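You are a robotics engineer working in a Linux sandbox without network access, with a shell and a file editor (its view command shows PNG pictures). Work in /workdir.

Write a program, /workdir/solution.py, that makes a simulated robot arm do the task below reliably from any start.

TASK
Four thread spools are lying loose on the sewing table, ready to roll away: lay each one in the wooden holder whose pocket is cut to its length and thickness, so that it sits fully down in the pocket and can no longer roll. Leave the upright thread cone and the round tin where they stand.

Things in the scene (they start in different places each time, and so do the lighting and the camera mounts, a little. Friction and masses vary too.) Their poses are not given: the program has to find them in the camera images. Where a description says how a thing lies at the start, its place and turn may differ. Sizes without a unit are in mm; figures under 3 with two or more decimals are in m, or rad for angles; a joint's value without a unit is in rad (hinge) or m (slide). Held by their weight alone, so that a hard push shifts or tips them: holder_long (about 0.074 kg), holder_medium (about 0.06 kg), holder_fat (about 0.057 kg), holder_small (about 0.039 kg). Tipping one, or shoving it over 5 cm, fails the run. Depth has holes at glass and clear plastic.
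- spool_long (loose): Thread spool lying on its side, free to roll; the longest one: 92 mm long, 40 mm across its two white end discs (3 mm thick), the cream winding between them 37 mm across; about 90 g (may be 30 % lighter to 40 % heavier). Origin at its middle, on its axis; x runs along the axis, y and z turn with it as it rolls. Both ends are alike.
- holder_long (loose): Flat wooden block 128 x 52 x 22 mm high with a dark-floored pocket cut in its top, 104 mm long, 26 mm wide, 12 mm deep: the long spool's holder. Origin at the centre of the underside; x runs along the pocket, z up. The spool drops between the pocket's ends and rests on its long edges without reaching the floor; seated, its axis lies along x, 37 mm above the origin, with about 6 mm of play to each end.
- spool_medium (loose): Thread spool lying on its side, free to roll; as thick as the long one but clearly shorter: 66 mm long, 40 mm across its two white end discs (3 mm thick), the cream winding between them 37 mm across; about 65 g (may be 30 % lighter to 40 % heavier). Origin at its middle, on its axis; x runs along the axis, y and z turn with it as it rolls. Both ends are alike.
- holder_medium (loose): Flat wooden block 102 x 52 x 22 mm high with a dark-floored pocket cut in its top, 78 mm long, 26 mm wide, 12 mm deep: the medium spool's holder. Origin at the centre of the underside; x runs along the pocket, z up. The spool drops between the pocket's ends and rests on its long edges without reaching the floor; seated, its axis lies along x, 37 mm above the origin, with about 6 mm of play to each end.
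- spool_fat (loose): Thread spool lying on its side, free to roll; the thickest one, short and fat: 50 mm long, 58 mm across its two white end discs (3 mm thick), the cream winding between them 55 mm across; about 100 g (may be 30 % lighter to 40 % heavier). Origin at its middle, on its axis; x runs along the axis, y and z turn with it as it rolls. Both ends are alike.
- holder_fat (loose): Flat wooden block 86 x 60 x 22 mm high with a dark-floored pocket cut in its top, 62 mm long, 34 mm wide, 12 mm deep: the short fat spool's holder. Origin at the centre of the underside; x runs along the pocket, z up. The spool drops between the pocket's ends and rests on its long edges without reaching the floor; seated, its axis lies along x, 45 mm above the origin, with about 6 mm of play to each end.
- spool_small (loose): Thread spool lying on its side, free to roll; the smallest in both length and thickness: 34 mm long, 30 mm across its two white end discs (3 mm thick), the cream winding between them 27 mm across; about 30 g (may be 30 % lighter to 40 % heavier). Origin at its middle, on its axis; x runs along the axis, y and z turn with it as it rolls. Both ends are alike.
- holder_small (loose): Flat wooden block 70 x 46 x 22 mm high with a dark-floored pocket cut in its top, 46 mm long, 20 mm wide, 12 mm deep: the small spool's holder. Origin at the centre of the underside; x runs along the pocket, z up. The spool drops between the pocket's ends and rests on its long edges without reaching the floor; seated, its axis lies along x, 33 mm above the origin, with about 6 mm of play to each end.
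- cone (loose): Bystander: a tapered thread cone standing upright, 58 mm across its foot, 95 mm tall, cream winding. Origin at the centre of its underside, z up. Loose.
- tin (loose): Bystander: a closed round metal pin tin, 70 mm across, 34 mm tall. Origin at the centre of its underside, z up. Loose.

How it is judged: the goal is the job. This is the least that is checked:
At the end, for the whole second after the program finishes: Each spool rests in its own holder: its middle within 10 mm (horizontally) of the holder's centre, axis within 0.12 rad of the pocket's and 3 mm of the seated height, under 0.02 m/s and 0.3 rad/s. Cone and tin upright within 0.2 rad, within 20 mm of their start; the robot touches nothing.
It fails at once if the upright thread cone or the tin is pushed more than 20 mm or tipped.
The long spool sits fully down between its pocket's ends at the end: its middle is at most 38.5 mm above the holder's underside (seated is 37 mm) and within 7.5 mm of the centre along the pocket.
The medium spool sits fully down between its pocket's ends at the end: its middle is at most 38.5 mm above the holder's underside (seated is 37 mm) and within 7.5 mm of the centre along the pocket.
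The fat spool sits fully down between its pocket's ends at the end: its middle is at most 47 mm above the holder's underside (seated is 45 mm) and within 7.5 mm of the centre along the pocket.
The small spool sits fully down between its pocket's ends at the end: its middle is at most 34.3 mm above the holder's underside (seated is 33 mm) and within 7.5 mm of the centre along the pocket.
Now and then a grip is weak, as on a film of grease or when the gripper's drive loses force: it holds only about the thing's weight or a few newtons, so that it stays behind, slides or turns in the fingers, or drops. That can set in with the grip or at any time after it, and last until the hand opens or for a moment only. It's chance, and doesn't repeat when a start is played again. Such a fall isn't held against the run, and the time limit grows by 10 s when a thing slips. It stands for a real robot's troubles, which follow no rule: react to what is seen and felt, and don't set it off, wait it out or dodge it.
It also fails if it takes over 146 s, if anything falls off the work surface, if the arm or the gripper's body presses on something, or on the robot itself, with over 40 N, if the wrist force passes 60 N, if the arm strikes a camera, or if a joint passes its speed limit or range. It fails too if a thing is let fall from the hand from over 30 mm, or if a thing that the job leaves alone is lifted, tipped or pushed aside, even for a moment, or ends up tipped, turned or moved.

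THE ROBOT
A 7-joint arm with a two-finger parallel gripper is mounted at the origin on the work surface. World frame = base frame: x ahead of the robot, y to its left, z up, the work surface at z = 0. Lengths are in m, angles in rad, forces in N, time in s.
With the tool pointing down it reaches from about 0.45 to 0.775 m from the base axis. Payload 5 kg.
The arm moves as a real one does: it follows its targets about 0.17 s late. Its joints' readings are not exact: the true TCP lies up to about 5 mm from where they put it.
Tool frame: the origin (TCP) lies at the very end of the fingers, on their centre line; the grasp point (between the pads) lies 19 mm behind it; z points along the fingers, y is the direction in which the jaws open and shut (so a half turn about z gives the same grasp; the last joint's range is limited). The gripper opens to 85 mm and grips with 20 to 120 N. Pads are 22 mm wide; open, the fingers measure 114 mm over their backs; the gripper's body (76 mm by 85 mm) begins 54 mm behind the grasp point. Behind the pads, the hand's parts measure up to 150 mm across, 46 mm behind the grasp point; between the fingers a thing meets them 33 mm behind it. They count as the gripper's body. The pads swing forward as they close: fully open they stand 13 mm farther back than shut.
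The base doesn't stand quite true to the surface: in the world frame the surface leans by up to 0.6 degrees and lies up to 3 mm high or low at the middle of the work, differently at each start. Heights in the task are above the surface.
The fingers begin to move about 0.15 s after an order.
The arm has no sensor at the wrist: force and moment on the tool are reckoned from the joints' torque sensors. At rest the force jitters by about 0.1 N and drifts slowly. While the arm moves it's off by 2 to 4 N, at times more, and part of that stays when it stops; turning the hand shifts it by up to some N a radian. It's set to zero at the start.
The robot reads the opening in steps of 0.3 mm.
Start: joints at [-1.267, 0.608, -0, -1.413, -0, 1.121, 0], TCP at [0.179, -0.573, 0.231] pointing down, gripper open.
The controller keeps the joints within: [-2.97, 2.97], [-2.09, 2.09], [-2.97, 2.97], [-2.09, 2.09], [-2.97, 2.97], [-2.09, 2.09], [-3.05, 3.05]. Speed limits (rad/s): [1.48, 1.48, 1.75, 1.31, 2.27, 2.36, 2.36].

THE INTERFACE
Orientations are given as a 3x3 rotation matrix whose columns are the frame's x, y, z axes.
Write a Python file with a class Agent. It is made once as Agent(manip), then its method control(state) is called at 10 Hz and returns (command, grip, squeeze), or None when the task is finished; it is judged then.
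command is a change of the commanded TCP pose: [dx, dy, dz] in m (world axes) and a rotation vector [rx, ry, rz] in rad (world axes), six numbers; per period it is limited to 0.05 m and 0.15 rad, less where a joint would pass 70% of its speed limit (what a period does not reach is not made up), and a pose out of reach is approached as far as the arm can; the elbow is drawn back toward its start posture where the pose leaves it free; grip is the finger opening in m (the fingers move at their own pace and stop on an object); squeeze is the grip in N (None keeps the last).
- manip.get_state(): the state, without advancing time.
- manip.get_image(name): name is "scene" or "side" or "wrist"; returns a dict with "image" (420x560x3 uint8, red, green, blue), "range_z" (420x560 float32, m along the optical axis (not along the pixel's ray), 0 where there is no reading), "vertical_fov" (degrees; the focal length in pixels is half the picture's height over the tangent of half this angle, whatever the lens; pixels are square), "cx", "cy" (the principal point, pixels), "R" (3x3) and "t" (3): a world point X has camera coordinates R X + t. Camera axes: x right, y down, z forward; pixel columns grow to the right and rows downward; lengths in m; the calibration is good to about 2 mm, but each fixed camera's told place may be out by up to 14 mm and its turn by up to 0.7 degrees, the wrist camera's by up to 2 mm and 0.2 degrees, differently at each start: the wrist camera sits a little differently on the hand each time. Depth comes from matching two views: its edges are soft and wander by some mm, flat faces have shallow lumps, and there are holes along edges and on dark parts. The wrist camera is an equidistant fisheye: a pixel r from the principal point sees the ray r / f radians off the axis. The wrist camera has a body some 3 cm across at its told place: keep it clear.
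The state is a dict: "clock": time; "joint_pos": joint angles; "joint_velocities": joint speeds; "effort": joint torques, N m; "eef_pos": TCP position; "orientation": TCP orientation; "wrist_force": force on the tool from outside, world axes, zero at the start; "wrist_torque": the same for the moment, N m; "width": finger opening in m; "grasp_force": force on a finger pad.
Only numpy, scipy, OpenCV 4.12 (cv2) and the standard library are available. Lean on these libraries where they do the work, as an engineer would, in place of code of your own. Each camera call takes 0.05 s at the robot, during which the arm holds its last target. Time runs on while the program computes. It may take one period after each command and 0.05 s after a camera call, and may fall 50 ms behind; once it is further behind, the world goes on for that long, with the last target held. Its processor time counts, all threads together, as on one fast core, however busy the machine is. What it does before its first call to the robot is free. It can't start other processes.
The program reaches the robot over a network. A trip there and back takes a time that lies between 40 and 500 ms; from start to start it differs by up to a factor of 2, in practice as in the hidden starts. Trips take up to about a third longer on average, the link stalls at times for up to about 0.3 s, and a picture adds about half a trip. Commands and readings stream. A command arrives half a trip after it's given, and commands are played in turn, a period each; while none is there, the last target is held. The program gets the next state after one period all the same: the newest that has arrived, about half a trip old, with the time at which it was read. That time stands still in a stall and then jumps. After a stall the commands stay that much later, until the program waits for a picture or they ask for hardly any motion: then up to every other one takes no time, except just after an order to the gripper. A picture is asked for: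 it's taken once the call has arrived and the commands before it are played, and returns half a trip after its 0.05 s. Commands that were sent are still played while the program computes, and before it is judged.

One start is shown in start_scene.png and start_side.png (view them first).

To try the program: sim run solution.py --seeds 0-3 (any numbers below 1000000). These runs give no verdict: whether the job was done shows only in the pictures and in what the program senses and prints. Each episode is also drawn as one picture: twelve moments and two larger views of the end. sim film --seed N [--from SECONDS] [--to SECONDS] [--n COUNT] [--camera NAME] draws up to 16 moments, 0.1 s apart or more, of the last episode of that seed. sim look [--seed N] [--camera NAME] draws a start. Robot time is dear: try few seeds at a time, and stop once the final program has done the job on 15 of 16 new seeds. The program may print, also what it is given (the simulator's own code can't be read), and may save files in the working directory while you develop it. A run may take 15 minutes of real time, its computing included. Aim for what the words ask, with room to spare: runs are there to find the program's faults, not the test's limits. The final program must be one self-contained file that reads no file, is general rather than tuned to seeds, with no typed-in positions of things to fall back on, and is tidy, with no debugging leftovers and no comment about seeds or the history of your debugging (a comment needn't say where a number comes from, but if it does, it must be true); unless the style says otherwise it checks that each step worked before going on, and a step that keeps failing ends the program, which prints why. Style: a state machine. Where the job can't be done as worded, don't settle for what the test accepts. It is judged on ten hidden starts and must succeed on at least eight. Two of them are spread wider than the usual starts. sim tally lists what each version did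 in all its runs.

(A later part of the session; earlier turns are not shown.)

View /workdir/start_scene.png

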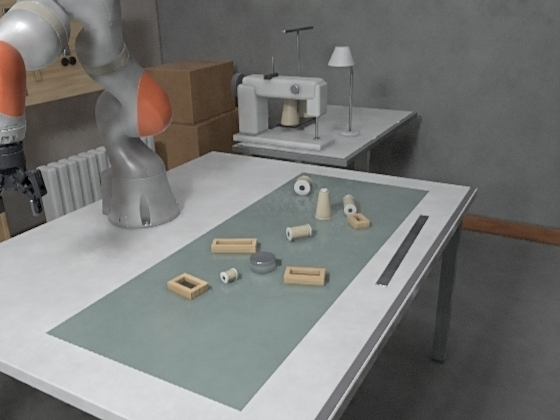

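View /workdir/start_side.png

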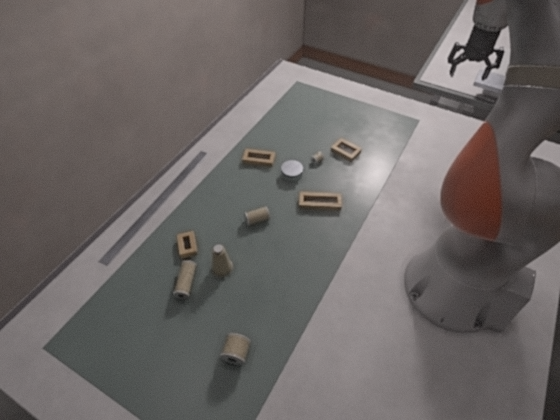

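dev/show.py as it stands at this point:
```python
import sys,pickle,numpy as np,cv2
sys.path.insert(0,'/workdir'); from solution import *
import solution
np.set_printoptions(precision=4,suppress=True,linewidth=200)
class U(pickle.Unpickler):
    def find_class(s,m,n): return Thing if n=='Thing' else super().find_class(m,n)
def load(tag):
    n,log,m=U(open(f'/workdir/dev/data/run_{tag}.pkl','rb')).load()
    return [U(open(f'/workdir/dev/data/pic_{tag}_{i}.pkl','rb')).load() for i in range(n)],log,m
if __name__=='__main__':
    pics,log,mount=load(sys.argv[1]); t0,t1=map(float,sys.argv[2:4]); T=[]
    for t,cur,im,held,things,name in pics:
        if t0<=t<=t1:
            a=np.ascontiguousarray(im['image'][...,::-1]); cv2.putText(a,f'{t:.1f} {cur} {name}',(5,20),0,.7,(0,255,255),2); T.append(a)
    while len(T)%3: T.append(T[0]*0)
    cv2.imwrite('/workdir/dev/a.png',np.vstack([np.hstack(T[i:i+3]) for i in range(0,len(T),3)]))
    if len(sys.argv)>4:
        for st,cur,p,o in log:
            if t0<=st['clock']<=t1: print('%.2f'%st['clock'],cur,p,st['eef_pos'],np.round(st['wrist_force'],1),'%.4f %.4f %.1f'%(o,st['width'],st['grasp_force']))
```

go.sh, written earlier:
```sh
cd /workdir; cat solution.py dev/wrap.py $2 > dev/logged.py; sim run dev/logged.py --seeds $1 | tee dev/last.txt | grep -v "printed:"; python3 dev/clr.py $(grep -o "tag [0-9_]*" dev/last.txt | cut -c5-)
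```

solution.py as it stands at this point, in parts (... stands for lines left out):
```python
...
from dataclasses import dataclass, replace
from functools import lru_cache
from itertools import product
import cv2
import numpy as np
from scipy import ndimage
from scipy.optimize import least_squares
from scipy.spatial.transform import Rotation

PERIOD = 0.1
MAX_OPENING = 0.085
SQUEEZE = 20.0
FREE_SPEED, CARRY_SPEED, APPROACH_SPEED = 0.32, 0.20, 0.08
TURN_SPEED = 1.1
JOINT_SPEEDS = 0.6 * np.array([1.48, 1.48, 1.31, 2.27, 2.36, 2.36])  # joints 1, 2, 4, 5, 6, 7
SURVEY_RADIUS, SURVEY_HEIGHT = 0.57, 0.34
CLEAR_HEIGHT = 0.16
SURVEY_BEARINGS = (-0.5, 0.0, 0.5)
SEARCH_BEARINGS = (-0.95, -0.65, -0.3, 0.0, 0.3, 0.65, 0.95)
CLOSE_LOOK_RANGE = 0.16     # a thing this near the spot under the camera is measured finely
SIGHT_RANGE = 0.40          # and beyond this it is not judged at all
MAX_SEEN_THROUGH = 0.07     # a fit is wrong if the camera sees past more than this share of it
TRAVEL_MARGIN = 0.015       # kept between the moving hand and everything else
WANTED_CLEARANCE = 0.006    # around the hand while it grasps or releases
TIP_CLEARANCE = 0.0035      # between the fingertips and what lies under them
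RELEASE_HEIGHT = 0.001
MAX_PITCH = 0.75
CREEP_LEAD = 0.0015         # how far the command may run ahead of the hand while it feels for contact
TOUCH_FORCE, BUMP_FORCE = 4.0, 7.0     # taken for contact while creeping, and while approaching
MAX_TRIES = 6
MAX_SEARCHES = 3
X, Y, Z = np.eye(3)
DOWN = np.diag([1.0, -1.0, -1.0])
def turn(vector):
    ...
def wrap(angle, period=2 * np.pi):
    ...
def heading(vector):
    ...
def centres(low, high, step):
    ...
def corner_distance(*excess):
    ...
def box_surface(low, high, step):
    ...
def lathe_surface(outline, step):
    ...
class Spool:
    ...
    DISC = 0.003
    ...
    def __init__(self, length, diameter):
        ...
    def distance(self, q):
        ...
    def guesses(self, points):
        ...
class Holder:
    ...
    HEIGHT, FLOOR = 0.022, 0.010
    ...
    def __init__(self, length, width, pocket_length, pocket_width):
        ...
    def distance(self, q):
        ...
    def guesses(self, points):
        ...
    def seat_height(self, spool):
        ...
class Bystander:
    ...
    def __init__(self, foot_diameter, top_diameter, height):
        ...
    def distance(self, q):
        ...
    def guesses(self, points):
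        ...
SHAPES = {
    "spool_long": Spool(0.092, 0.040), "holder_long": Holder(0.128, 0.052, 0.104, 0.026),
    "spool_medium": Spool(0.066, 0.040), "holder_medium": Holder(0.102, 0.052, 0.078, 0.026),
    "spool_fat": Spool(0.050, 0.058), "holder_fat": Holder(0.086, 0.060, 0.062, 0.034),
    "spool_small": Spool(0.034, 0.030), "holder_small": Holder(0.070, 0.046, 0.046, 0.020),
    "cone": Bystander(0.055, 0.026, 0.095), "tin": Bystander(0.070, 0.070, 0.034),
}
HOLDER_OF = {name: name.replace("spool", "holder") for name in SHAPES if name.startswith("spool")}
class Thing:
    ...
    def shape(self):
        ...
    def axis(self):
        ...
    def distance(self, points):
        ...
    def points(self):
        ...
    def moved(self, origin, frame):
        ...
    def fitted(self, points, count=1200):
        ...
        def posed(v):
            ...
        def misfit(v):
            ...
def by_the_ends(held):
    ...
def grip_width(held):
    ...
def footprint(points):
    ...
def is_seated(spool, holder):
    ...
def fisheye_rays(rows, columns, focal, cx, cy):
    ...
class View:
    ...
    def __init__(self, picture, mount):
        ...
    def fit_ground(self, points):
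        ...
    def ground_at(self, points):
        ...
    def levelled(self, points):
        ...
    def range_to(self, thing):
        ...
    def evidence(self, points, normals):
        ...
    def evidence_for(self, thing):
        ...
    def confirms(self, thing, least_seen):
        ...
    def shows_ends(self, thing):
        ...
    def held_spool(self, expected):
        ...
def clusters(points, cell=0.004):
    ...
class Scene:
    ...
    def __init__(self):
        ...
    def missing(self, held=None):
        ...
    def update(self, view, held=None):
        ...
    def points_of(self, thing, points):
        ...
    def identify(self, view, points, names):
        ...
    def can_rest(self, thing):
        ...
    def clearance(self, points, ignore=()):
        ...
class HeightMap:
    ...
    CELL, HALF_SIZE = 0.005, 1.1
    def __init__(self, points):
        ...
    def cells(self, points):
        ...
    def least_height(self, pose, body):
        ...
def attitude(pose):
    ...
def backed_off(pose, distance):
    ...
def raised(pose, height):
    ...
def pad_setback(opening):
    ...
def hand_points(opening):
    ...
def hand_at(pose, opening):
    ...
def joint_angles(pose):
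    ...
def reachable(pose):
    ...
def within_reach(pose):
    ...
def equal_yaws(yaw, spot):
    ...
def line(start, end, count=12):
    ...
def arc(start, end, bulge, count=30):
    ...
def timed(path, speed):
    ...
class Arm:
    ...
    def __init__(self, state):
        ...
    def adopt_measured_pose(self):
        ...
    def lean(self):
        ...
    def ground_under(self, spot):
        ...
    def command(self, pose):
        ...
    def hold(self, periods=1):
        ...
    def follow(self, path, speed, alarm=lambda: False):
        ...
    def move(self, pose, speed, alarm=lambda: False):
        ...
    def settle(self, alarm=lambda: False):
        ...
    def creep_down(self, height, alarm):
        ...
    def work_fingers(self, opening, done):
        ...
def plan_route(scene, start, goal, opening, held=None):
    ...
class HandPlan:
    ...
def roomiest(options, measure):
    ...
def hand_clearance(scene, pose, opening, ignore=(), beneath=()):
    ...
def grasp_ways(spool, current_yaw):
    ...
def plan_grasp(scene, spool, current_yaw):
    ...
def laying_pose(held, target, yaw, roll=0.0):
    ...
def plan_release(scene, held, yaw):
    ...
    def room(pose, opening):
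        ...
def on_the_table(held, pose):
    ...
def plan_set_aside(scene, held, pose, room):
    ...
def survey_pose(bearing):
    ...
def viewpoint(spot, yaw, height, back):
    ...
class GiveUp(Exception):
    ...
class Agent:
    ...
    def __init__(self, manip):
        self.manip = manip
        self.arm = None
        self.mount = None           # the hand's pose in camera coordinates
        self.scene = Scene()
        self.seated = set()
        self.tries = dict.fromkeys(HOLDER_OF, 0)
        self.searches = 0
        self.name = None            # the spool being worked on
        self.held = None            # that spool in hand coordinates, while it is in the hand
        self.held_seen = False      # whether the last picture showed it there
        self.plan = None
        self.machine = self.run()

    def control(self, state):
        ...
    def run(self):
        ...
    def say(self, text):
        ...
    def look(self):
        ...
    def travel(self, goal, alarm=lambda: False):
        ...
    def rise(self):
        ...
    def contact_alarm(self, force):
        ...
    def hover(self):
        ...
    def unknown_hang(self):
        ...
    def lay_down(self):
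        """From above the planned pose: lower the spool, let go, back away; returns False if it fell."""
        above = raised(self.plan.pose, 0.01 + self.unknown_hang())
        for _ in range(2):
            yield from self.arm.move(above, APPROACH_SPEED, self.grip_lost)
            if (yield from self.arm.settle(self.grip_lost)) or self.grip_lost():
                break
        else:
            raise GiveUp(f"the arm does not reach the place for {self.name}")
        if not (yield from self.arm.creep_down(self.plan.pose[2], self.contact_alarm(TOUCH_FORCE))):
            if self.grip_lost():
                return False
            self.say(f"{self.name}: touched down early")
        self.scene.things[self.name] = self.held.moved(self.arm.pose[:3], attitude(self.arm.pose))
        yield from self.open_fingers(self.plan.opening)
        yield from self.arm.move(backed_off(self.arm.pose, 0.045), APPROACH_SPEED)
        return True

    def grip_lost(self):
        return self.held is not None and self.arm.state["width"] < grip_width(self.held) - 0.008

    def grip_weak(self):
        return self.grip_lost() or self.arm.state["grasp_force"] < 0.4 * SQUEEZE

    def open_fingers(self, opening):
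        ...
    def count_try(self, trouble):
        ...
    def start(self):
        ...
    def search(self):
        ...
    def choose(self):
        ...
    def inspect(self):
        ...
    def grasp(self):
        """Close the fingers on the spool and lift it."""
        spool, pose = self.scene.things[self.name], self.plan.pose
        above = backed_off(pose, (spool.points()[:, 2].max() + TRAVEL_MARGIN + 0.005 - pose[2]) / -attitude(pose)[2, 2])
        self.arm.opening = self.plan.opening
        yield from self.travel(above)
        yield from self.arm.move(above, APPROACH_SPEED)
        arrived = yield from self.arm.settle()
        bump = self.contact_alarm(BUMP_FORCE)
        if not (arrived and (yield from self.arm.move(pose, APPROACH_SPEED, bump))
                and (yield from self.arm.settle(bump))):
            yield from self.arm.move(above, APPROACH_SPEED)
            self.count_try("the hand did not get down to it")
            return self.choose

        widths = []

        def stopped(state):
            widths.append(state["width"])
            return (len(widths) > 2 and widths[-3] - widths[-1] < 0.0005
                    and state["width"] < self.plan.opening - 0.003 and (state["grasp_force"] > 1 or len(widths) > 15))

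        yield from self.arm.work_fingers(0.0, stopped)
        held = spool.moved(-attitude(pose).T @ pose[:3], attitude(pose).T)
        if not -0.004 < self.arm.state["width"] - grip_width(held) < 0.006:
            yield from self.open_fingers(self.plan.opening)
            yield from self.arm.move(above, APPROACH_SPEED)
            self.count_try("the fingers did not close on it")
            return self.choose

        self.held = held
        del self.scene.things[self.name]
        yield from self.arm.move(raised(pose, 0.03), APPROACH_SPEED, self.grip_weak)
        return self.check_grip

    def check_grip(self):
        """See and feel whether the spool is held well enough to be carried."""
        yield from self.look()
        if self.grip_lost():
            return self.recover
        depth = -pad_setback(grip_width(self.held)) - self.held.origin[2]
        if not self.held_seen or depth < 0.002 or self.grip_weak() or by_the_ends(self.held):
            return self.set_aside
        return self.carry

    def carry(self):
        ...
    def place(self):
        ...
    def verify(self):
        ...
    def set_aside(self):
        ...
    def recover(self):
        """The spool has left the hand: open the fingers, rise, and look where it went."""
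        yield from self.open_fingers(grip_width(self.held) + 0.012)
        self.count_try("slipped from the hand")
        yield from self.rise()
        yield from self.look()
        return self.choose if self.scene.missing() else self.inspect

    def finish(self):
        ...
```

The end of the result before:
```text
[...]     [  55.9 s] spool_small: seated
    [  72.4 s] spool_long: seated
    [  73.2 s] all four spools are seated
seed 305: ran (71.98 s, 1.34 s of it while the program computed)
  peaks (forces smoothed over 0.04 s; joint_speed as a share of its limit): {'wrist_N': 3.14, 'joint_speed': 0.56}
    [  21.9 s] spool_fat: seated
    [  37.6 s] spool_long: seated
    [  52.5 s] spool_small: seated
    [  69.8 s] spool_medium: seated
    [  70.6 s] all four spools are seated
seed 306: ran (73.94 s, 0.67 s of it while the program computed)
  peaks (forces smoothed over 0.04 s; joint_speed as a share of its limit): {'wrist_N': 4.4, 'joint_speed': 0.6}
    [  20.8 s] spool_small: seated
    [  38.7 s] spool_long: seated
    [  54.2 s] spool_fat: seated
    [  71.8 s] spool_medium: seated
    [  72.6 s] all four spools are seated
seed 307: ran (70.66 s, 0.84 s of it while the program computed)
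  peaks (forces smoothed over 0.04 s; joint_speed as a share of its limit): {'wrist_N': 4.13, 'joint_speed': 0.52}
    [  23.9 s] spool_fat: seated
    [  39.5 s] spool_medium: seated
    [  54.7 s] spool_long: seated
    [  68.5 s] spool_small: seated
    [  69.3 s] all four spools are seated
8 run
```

```bash
cd /workdir; sim film --seed 302 --from 60.5 --to 64.4 --n 16 --camera wrist; sim film --seed 302 --from 62.5 --to 64.4 --n 8 --camera side; ls -t pics | head -12
```

```text
picture: /workdir/pics/part_4_302.png
picture: /workdir/pics/part_5_302.png
part_5_302.png
part_4_302.png
film_45_307.png
film_45_306.png
film_45_305.png
film_45_304.png
film_45_303.png
film_45_302.png
film_45_301.png
film_45_300.png
film_37_204.png
film_36_201.png
```

View /workdir/pics/part_4_302.png

View /workdir/pics/film_45_302.png

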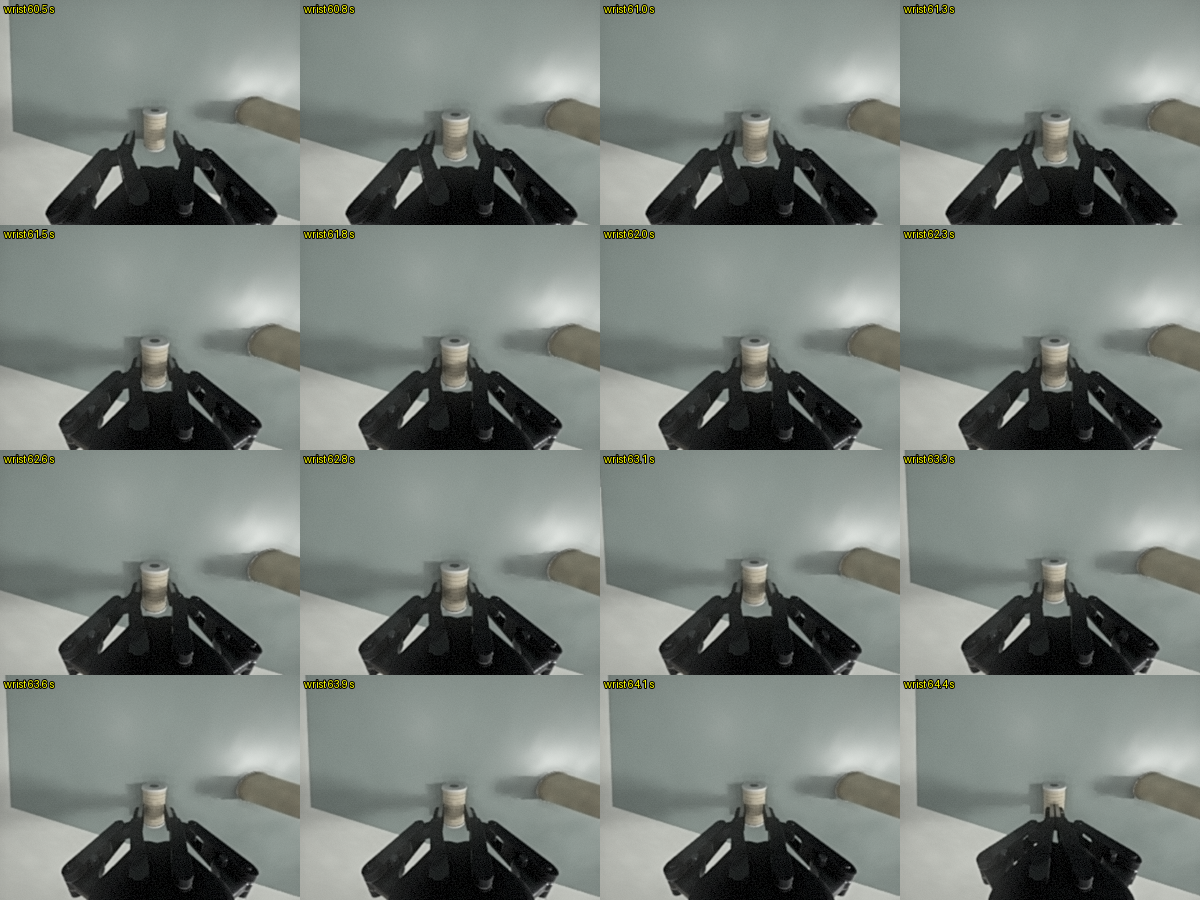

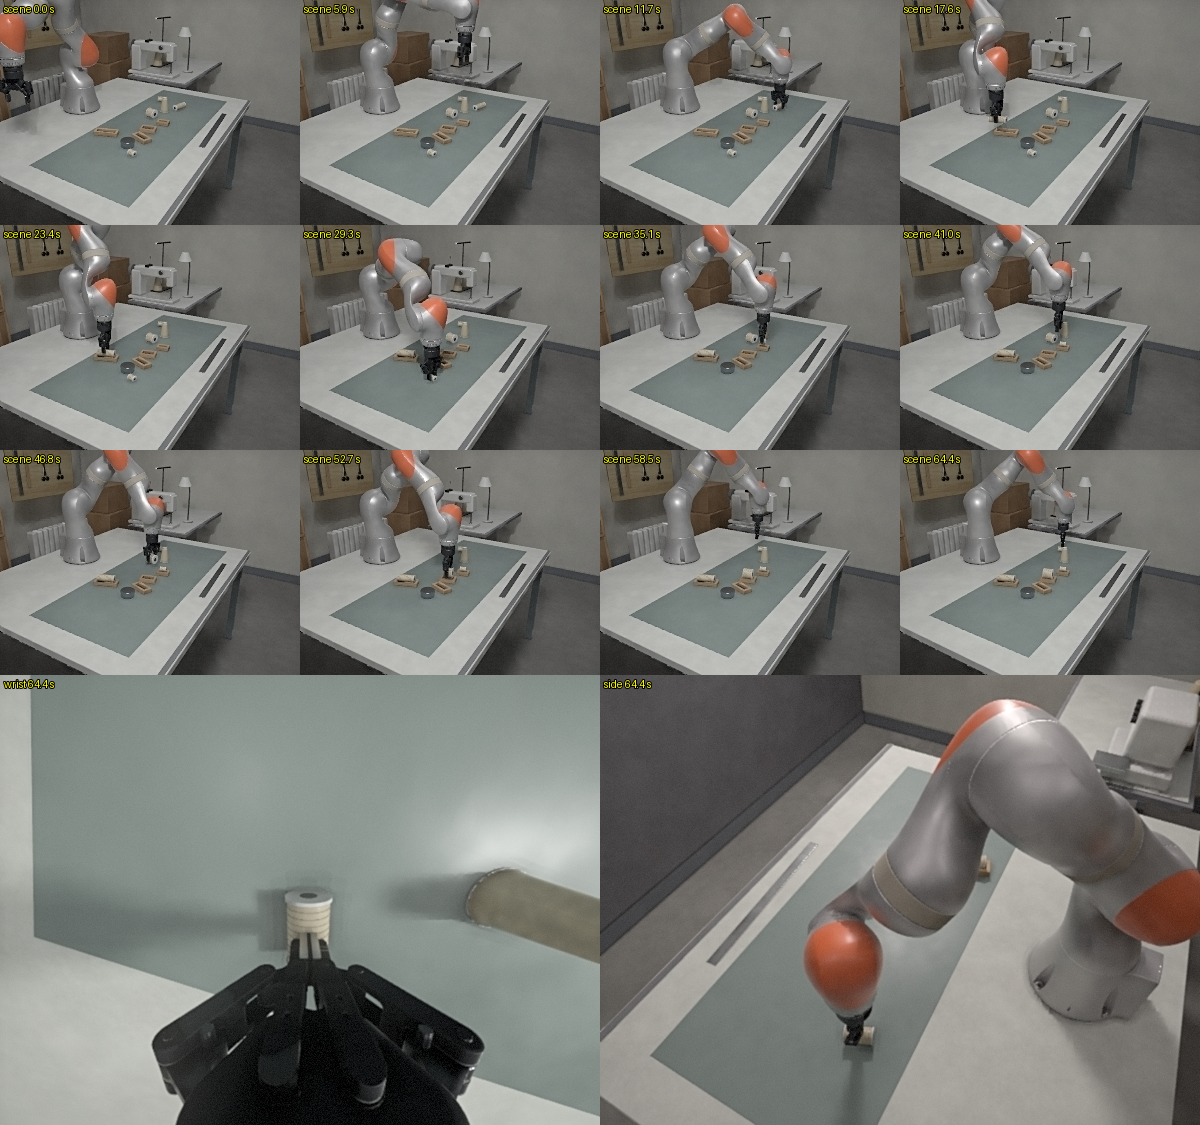

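```bash
cd /workdir; python3 - <<'E'
s=open('solution.py').read()
def R(a,b):
    global s
    assert s.count(a)==1,a
    s=s.replace(a,b)
R("SQUEEZE = 20.0\n","SQUEEZE = 20.0\nOVERTRAVEL = 0.005          # fingers ordered further shut could wedge over the top of a slipping spool\n")
R("< grip_width(self.held) - 0.008","< grip_width(self.held) - OVERTRAVEL + 0.001")
R('''        yield from self.arm.work_fingers(0.0, stopped)
        held = spool.moved(-attitude(pose).T @ pose[:3], attitude(pose).T)
        if not -0.004 < self.arm.state["width"] - grip_width(held) < 0.006:
''','''        held = spool.moved(-attitude(pose).T @ pose[:3], attitude(pose).T)
        yield from self.arm.work_fingers(grip_width(held) - OVERTRAVEL, stopped)
        if not -0.003 < self.arm.state["width"] - grip_width(held) < 0.006:
''')
R('''        self.held = held
        del self.scene.things[self.name]
''','''        self.held, self.taken_from = held, self.scene.things.pop(self.name).origin
''')
R('''        self.plan = None
        self.machine''','''        self.taken_from = None      # where it lay before
        self.plan = None
        self.machine''')
R('''        if self.grip_lost():
            return self.recover
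        depth =''','''        lifted_by = np.linalg.norm(self.held_in_scene().origin - self.taken_from)
        if self.grip_lost() or (self.held_seen and lifted_by < 0.005):
            return self.recover
        depth =''')
R("self.scene.things[self.name] = self.held.moved(self.arm.pose[:3], attitude(self.arm.pose))","self.scene.things[self.name] = self.held_in_scene()")
R('''    def grip_lost(self):''','''    def held_in_scene(self):
        return self.held.moved(self.arm.pose[:3], attitude(self.arm.pose))

    def grip_lost(self):''')
R('"""The spool has left the hand: open','"""The spool fell or stayed behind: open')
open('solution.py','w').write(s)
E
bash dev/go.sh 302; python3 dev/show.py $(grep -o "tag [0-9_]*" dev/last.txt | cut -c5-) 10.5 14 x | awk '{printf "%s %s %s %s | ",$1,$(NF-2),$(NF-1),$NF; if(NR%6==0)print ""}'
```

```text
seed 302: ran (77.13 s, 1.07 s of it while the program computed)
  peaks (forces smoothed over 0.04 s; joint_speed as a share of its limit): {'wrist_N': 4.11, 'joint_speed': 0.59}
    [  17.7 s]    held [  0.418   -1.5982 -13.072 ] [1.     0.0038 0.0017] w 0.0364 F 20
    [  24.6 s] spool_long: seated
    [  24.6 s]    seat [ 0.3061 -0.2969 -0.7099] [ 1.     -0.0021 -0.0002]
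    [  33.9 s]    held [ 0.4854 -1.5872 -8.0301] [-0.9999 -0.0158  0.001 ] w 0.0261 F 23
    [  40.9 s] spool_small: seated
    [  40.9 s]    seat [-0.8776  0.0774 -0.2002] [-1.      0.007  -0.0027]
    [  49.1 s]    held [  0.4021  -1.6422 -17.356 ] [-1.     -0.0018 -0.001 ] w 0.0544 F 22
    [  56.2 s] spool_fat: seated
    [  56.2 s]    seat [ 0.2989 -0.1101 -0.7903] [-1.     -0.0065 -0.0042]
    [  67.8 s]    held [  0.6031  -1.5531 -13.0754] [ 1.      0.0044 -0.0047] w 0.0361 F 23
    [  74.8 s] spool_medium: seated
    [  74.8 s]    seat [-0.7868 -0.0576 -0.5855] [-1.      0.0034  0.0009]
    [  75.7 s] all four spools are seated
    tag 2107348_28971 sta@0.0 ins@7.1 gra@8.9 che@12.4 car@13.2 pla@17.7 ver@23.4 ins@24.6 gra@26.6 che@29.9 car@30.7 pla@33.9 ver@39.7 ins@40.9 gra@42.4 che@46.1 car@47.0 pla@49.1 ver@55.0 ins@56.2 gra@58.8 che@62.3 car@63.1 pla@67.8 ver@73.6 fin@74.8
seed 302 drawn, picture: /workdir/pics/film_46_302.png
1 run
2107348_28971 {'other': (16.0, 'spool_fat', 'carry', 66.4), 'tin': (18.7, 'tin', 'place', 72.9), 'cone': (15.1, 'cone', 'inspect', 57.5)}
10.53 0.0600 0.0599 0.0 | 10.63 0.0600 0.0599 0.0 | 10.73 0.0600 0.0599 0.0 | 10.83 0.0600 0.0599 0.0 | 10.93 0.0600 0.0599 0.0 | 11.03 0.0600 0.0599 0.0 | 
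11.13 0.0320 0.0599 0.0 | 11.23 0.0320 0.0599 0.0 | 11.33 0.0320 0.0599 0.0 | 11.43 0.0320 0.0541 0.0 | 11.53 0.0320 0.0393 0.0 | 11.63 0.0320 0.0361 23.3 | 
11.73 0.0320 0.0361 23.3 | 11.83 0.0320 0.0361 23.3 | 11.93 0.0320 0.0361 23.3 | 12.03 0.0320 0.0361 23.0 | 12.13 0.0320 0.0361 23.0 | 12.23 0.0320 0.0364 20.6 | 
12.33 0.0320 0.0364 20.4 | 12.43 0.0320 0.0364 20.4 | 12.53 0.0320 0.0364 20.4 | 12.63 0.0320 0.0364 20.4 | 12.73 0.0320 0.0364 20.4 | 12.83 0.0320 0.0364 20.4 | 
12.93 0.0320 0.0364 20.4 | 13.22 0.0320 0.0364 20.4 | 13.32 0.0320 0.0364 20.4 | 13.43 0.0320 0.0364 20.4 | 13.53 0.0320 0.0364 20.4 | 13.62 0.0320 0.0364 20.4 | 
13.72 0.0320 0.0364 20.4 | 13.82 0.0320 0.0364 20.4 | 13.93 0.0320 0.0364 20.4 |
```

```bash
cd /workdir; python3 - <<'E'
s=open('solution.py').read()
a='''        lifted_by = np.linalg.norm(self.held_in_scene().origin - self.taken_from)
        if self.grip_lost() or (self.held_seen and lifted_by < 0.005):
'''
assert a in s
s=s.replace(a,'''        stayed_behind = self.held_seen and np.linalg.norm(self.held_in_scene().origin - self.taken_from) < 0.005
        vanished = not self.held_seen and self.arm.state["grasp_force"] < 0.5
        if self.grip_lost() or stayed_behind or vanished:
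''')
open('solution.py','w').write(s)
E
awk 'length>120{print FILENAME": "FNR}' solution.py; sim run solution.py --seeds 400-407 | grep -v -E "printed:|drawn|: seated"
```

```text
seed 400: ran (76.14 s, 0.93 s of it while the program computed)
  peaks (forces smoothed over 0.04 s; joint_speed as a share of its limit): {'wrist_N': 3.82, 'joint_speed': 0.47}
    [  74.8 s] all four spools are seated
seed 401: ran (72.28 s, 0.61 s of it while the program computed)
  peaks (forces smoothed over 0.04 s; joint_speed as a share of its limit): {'wrist_N': 2.93, 'joint_speed': 0.52}
    [  70.9 s] all four spools are seated
seed 402: ran (76.27 s, 0.79 s of it while the program computed)
  peaks (forces smoothed over 0.04 s; joint_speed as a share of its limit): {'wrist_N': 2.67, 'joint_speed': 0.54}
    [  74.9 s] all four spools are seated
seed 403: ran (74.84 s, 0.59 s of it while the program computed)
  peaks (forces smoothed over 0.04 s; joint_speed as a share of its limit): {'wrist_N': 3.97, 'joint_speed': 0.55}
    [  73.5 s] all four spools are seated
seed 404: ran (75.61 s, 0.94 s of it while the program computed)
  peaks (forces smoothed over 0.04 s; joint_speed as a share of its limit): {'wrist_N': 3.85, 'joint_speed': 0.51}
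    [  74.2 s] all four spools are seated
seed 405: ran (73.37 s, 0.42 s of it while the program computed)
  peaks (forces smoothed over 0.04 s; joint_speed as a share of its limit): {'wrist_N': 3.33, 'joint_speed': 0.56}
    [  72.0 s] all four spools are seated
seed 406: ran (75.73 s, 0.43 s of it while the program computed)
  peaks (forces smoothed over 0.04 s; joint_speed as a share of its limit): {'wrist_N': 4.89, 'joint_speed': 0.45}
    [  74.3 s] all four spools are seated
seed 407: ran (76.23 s, 0.25 s of it while the program computed)
  peaks (forces smoothed over 0.04 s; joint_speed as a share of its limit): {'wrist_N': 4.25, 'joint_speed': 0.54}
    [  74.9 s] all four spools are seated
8 run
```

```bash
cd /workdir; sim run solution.py --seeds 408-415 | grep -v -E "printed:|drawn|: seated"; python3 - <<'E'
import cv2,glob,numpy as np
T=[]
for s in range(400,416):
    a=cv2.imread(glob.glob(f'/workdir/pics/film_*_{s}.png')[0])[675:,600:][40:440,40:460].copy(); a=cv2.resize(a,None,fx=1.2,fy=1.2,interpolation=cv2.INTER_CUBIC); cv2.putText(a,str(s),(5,25),0,.8,(0,255,255),2); T.append(a)
cv2.imwrite('dev/a.png',np.vstack([np.hstack(T[i:i+4]) for i in range(0,16,4)]))
E
sim tally
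```

View /workdir/dev/a.png

```text
seed 408: ran (74.19 s, 0.51 s of it while the program computed)
  peaks (forces smoothed over 0.04 s; joint_speed as a share of its limit): {'wrist_N': 3.05, 'joint_speed': 0.52}
    [  72.8 s] all four spools are seated
seed 409: ran (87.98 s, 0.38 s of it while the program computed)
  peaks (forces smoothed over 0.04 s; joint_speed as a share of its limit): {'wrist_N': 3.48, 'joint_speed': 0.52}
    [  13.0 s] spool_small: slipped from the hand
    [  86.6 s] all four spools are seated
seed 410: ran (82.03 s, 0.56 s of it while the program computed)
  peaks (forces smoothed over 0.04 s; joint_speed as a share of its limit): {'wrist_N': 3.7, 'joint_speed': 0.56}
    [  28.9 s] spool_small: slipped from the hand
    [  80.7 s] all four spools are seated
seed 411: ran (74.64 s, 0.34 s of it while the program computed)
  peaks (forces smoothed over 0.04 s; joint_speed as a share of its limit): {'wrist_N': 3.0, 'joint_speed': 0.57}
    [  73.2 s] all four spools are seated
seed 412: ran (74.27 s, 0.42 s of it while the program computed)
  peaks (forces smoothed over 0.04 s; joint_speed as a share of its limit): {'wrist_N': 2.81, 'joint_speed': 0.52}
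    [  72.9 s] all four spools are seated
seed 413: ran (80.08 s, 0.52 s of it while the program computed)
  peaks (forces smoothed over 0.04 s; joint_speed as a share of its limit): {'wrist_N': 3.77, 'joint_speed': 0.56}
    [  12.3 s] spool_medium: slipped from the hand
    [  78.7 s] all four spools are seated
seed 414: ran (76.44 s, 0.47 s of it while the program computed)
  peaks (forces smoothed over 0.04 s; joint_speed as a share of its limit): {'wrist_N': 4.12, 'joint_speed': 0.58}
    [  75.0 s] all four spools are seated
seed 415: ran (84.68 s, 0.4 s of it while the program computed)
  peaks (forces smoothed over 0.04 s; joint_speed as a share of its limit): {'wrist_N': 4.9, 'joint_speed': 0.56}
    [  27.4 s] spool_fat: slipped from the hand
    [  66.9 s] spool_medium: slipped from the hand
    [  83.3 s] all four spools are seated
8 run
versions 1-2: 5 runs
version 3, dev/logged.py: 6 runs, on seeds 2-7; peak wrist force 6 N, highest fall 0 mm, largest shift of a thing to be left alone 0 mm
version 4, dev/logged.py: 2 runs, on seeds 8-9; peak wrist force 24 N, highest fall 9 mm, largest shift of a thing to be left alone 0 mm
version 5, dev/logged.py: 3 runs, on seeds 10-12; peak wrist force 4 N, highest fall 34 mm, largest shift of a thing to be left alone 0 mm
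version 6, dev/logged.py: 1 runs, on seeds 13; peak wrist force 3 N, highest fall 1 mm, largest shift of a thing to be left alone 0 mm
version 7, solution.py: 8 runs, on seeds 100-107; peak wrist force 61 N, highest fall 0 mm, largest shift of a thing to be left alone 0 mm
version 8, dev/logged.py: 2 runs, on seeds 104-105; peak wrist force 20 N, highest fall 0 mm, largest shift of a thing to be left alone 0 mm
version 9, solution.py: 8 runs, on seeds 200-207; peak wrist force 16 N, highest fall 0 mm, largest shift of a thing to be left alone 0 mm
version 10, dev/logged.py: 1 runs, on seeds 201; peak wrist force 3 N, highest fall 0 mm, largest shift of a thing to be left alone 0 mm
version 11, dev/logged.py: 1 runs, on seeds 204; peak wrist force 4 N, highest fall 0 mm, largest shift of a thing to be left alone 0 mm
version 12, solution.py: 8 runs, on seeds 300-307; peak wrist force 65 N, highest fall 0 mm, largest shift of a thing to be left alone 0 mm
version 13, dev/logged.py: 1 runs, on seeds 302; peak wrist force 4 N, highest fall 0 mm, largest shift of a thing to be left alone 0 mm
version 14, solution.py as it stands: 16 runs, on seeds 400-415; peak wrist force 5 N, highest fall 0 mm, largest shift of a thing to be left alone 0 mm
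```

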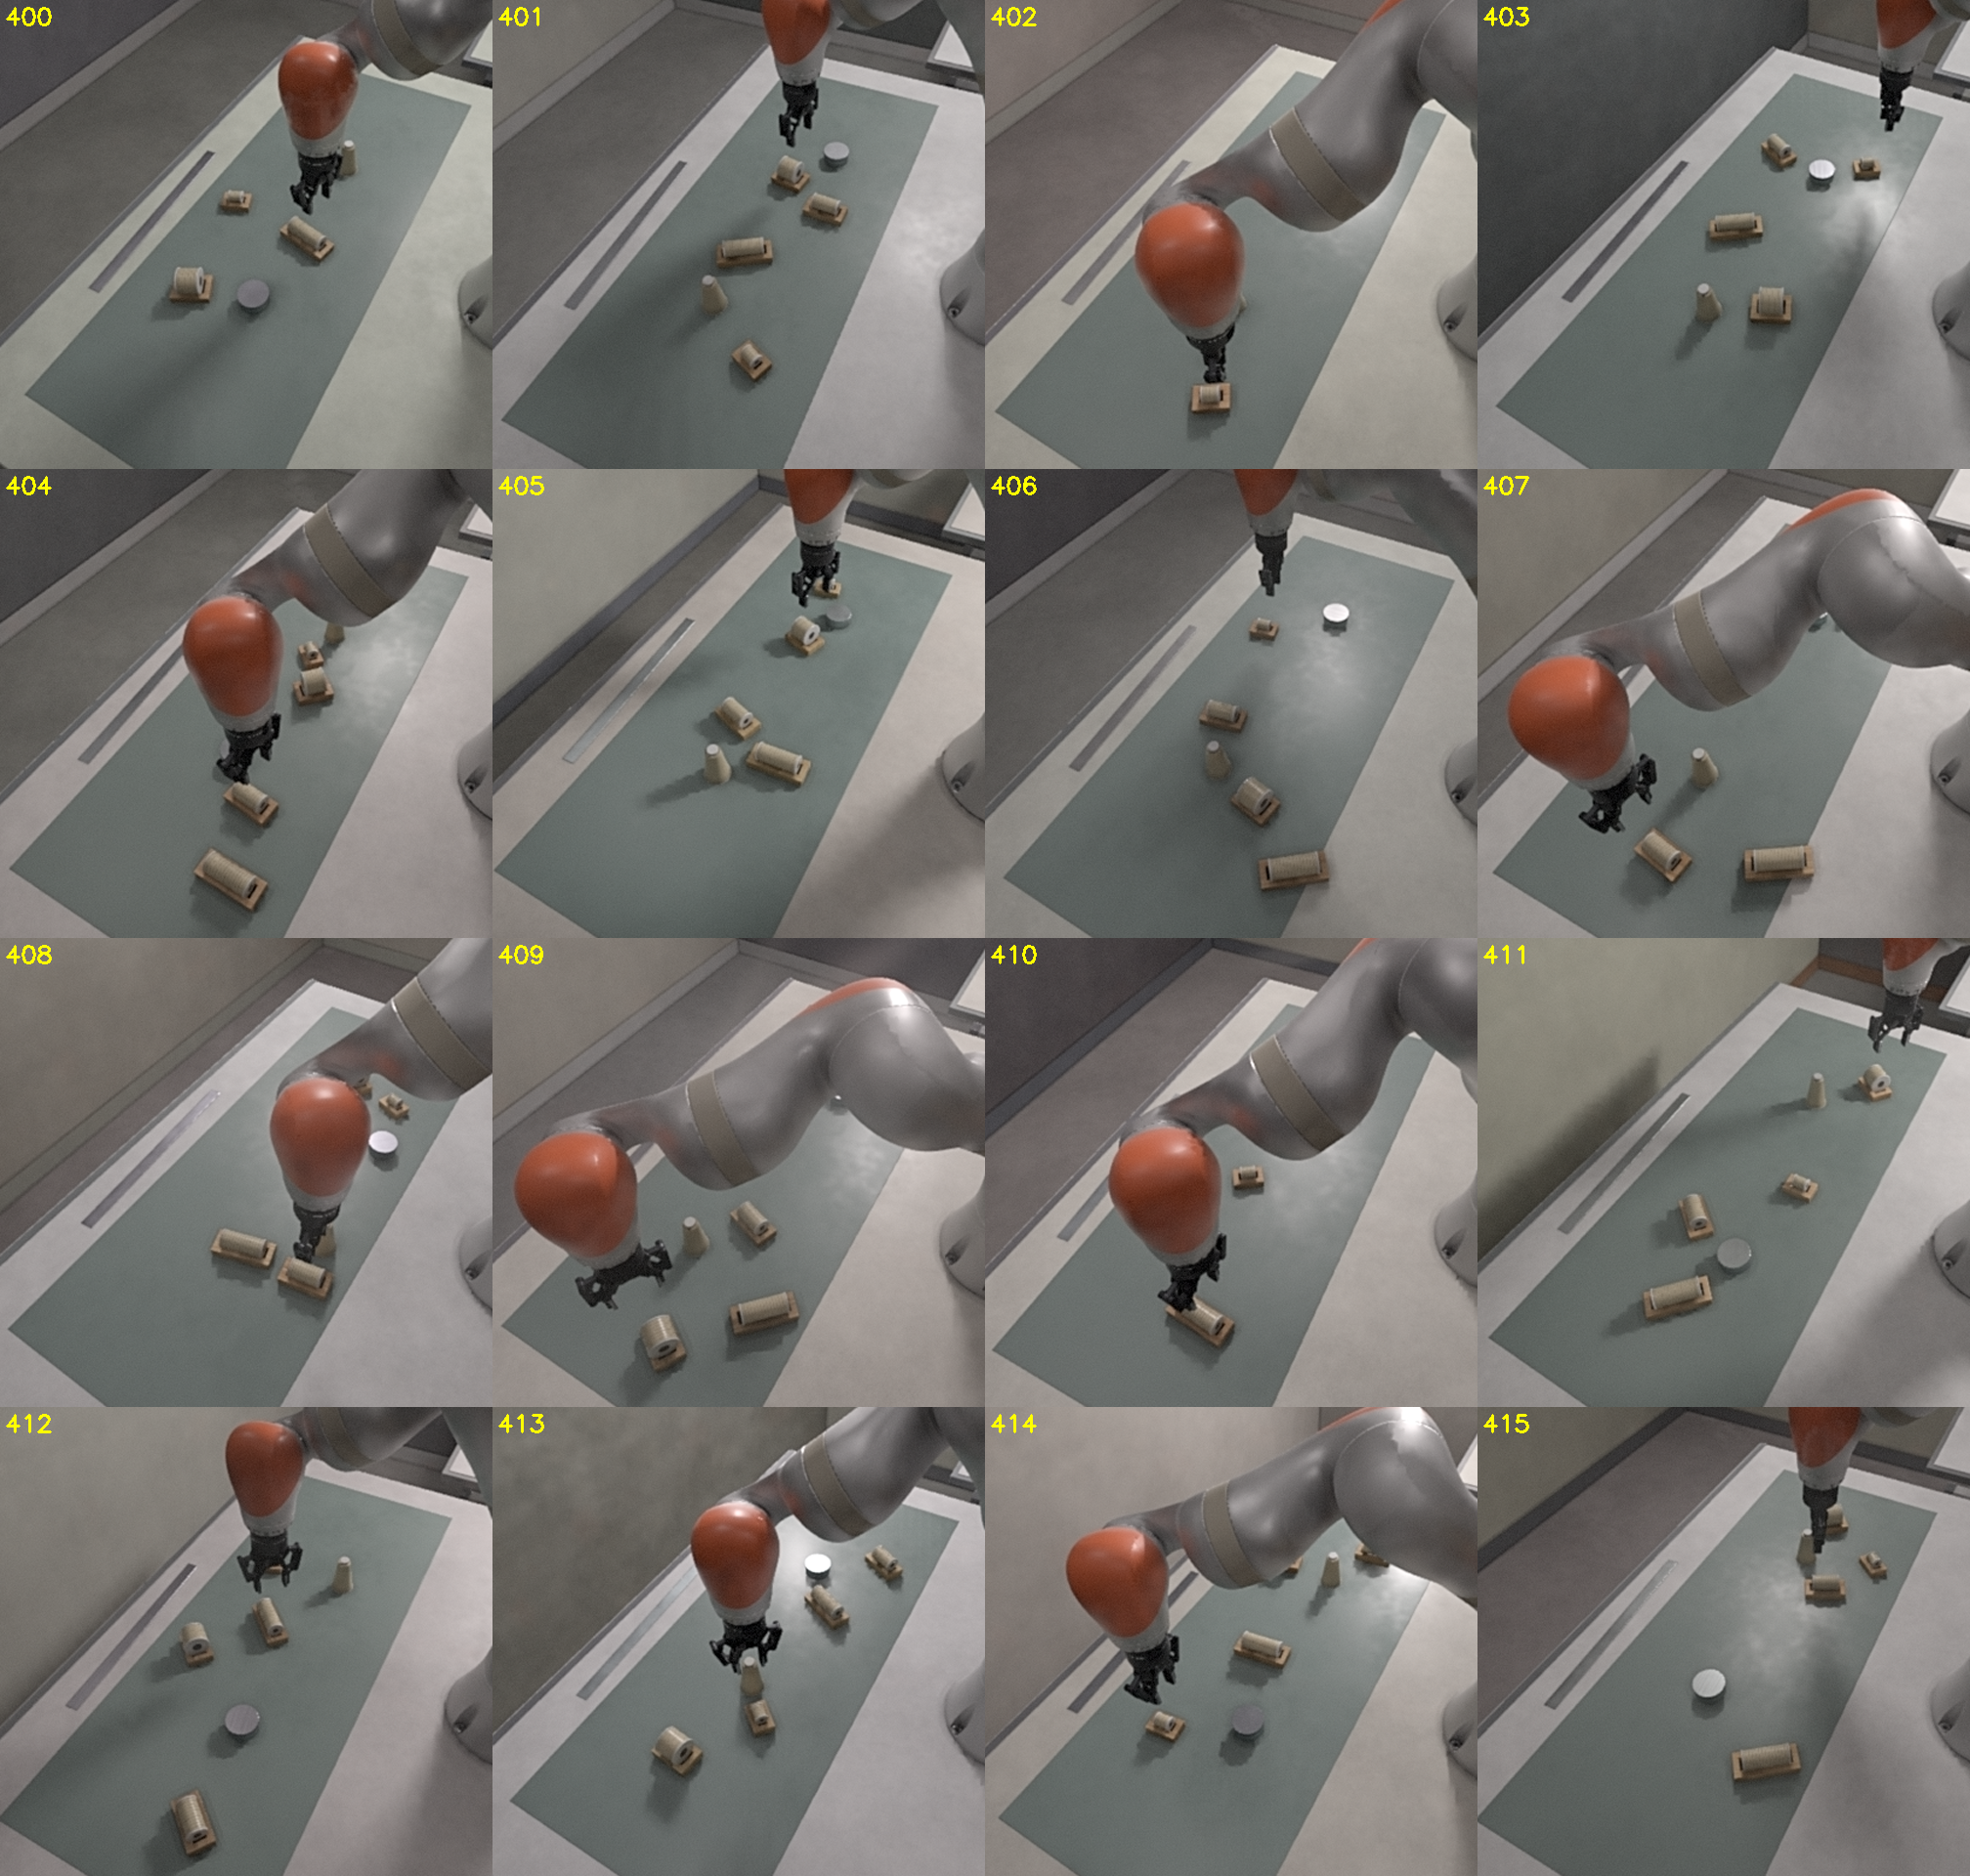

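```bash
cd /workdir; python3 - <<'E'
import ast,re
s=open('solution.py').read(); t=ast.parse(s)
n={x.name for x in ast.walk(t) if isinstance(x,(ast.FunctionDef,ast.ClassDef))}|set(re.findall(r'\b[A-Z_]{4,}\b',s))
print('used once:',[k for k in n if len(re.findall(r'\b'+k+r'\b',s))<2]); print(len(s.splitlines()),'lines')
E
grep -n -i -E "seed|open\(|pickle|debug" solution.py; rm -rf dev/data __pycache__
```

```text
used once: ['VERIFY', 'control', 'PLACE', 'CARRY', 'RECOVER', 'GRASP', 'CHOOSE', 'SET_ASIDE', 'SEARCH', 'CHECK_GRIP', 'INSPECT']
1139 lines
```

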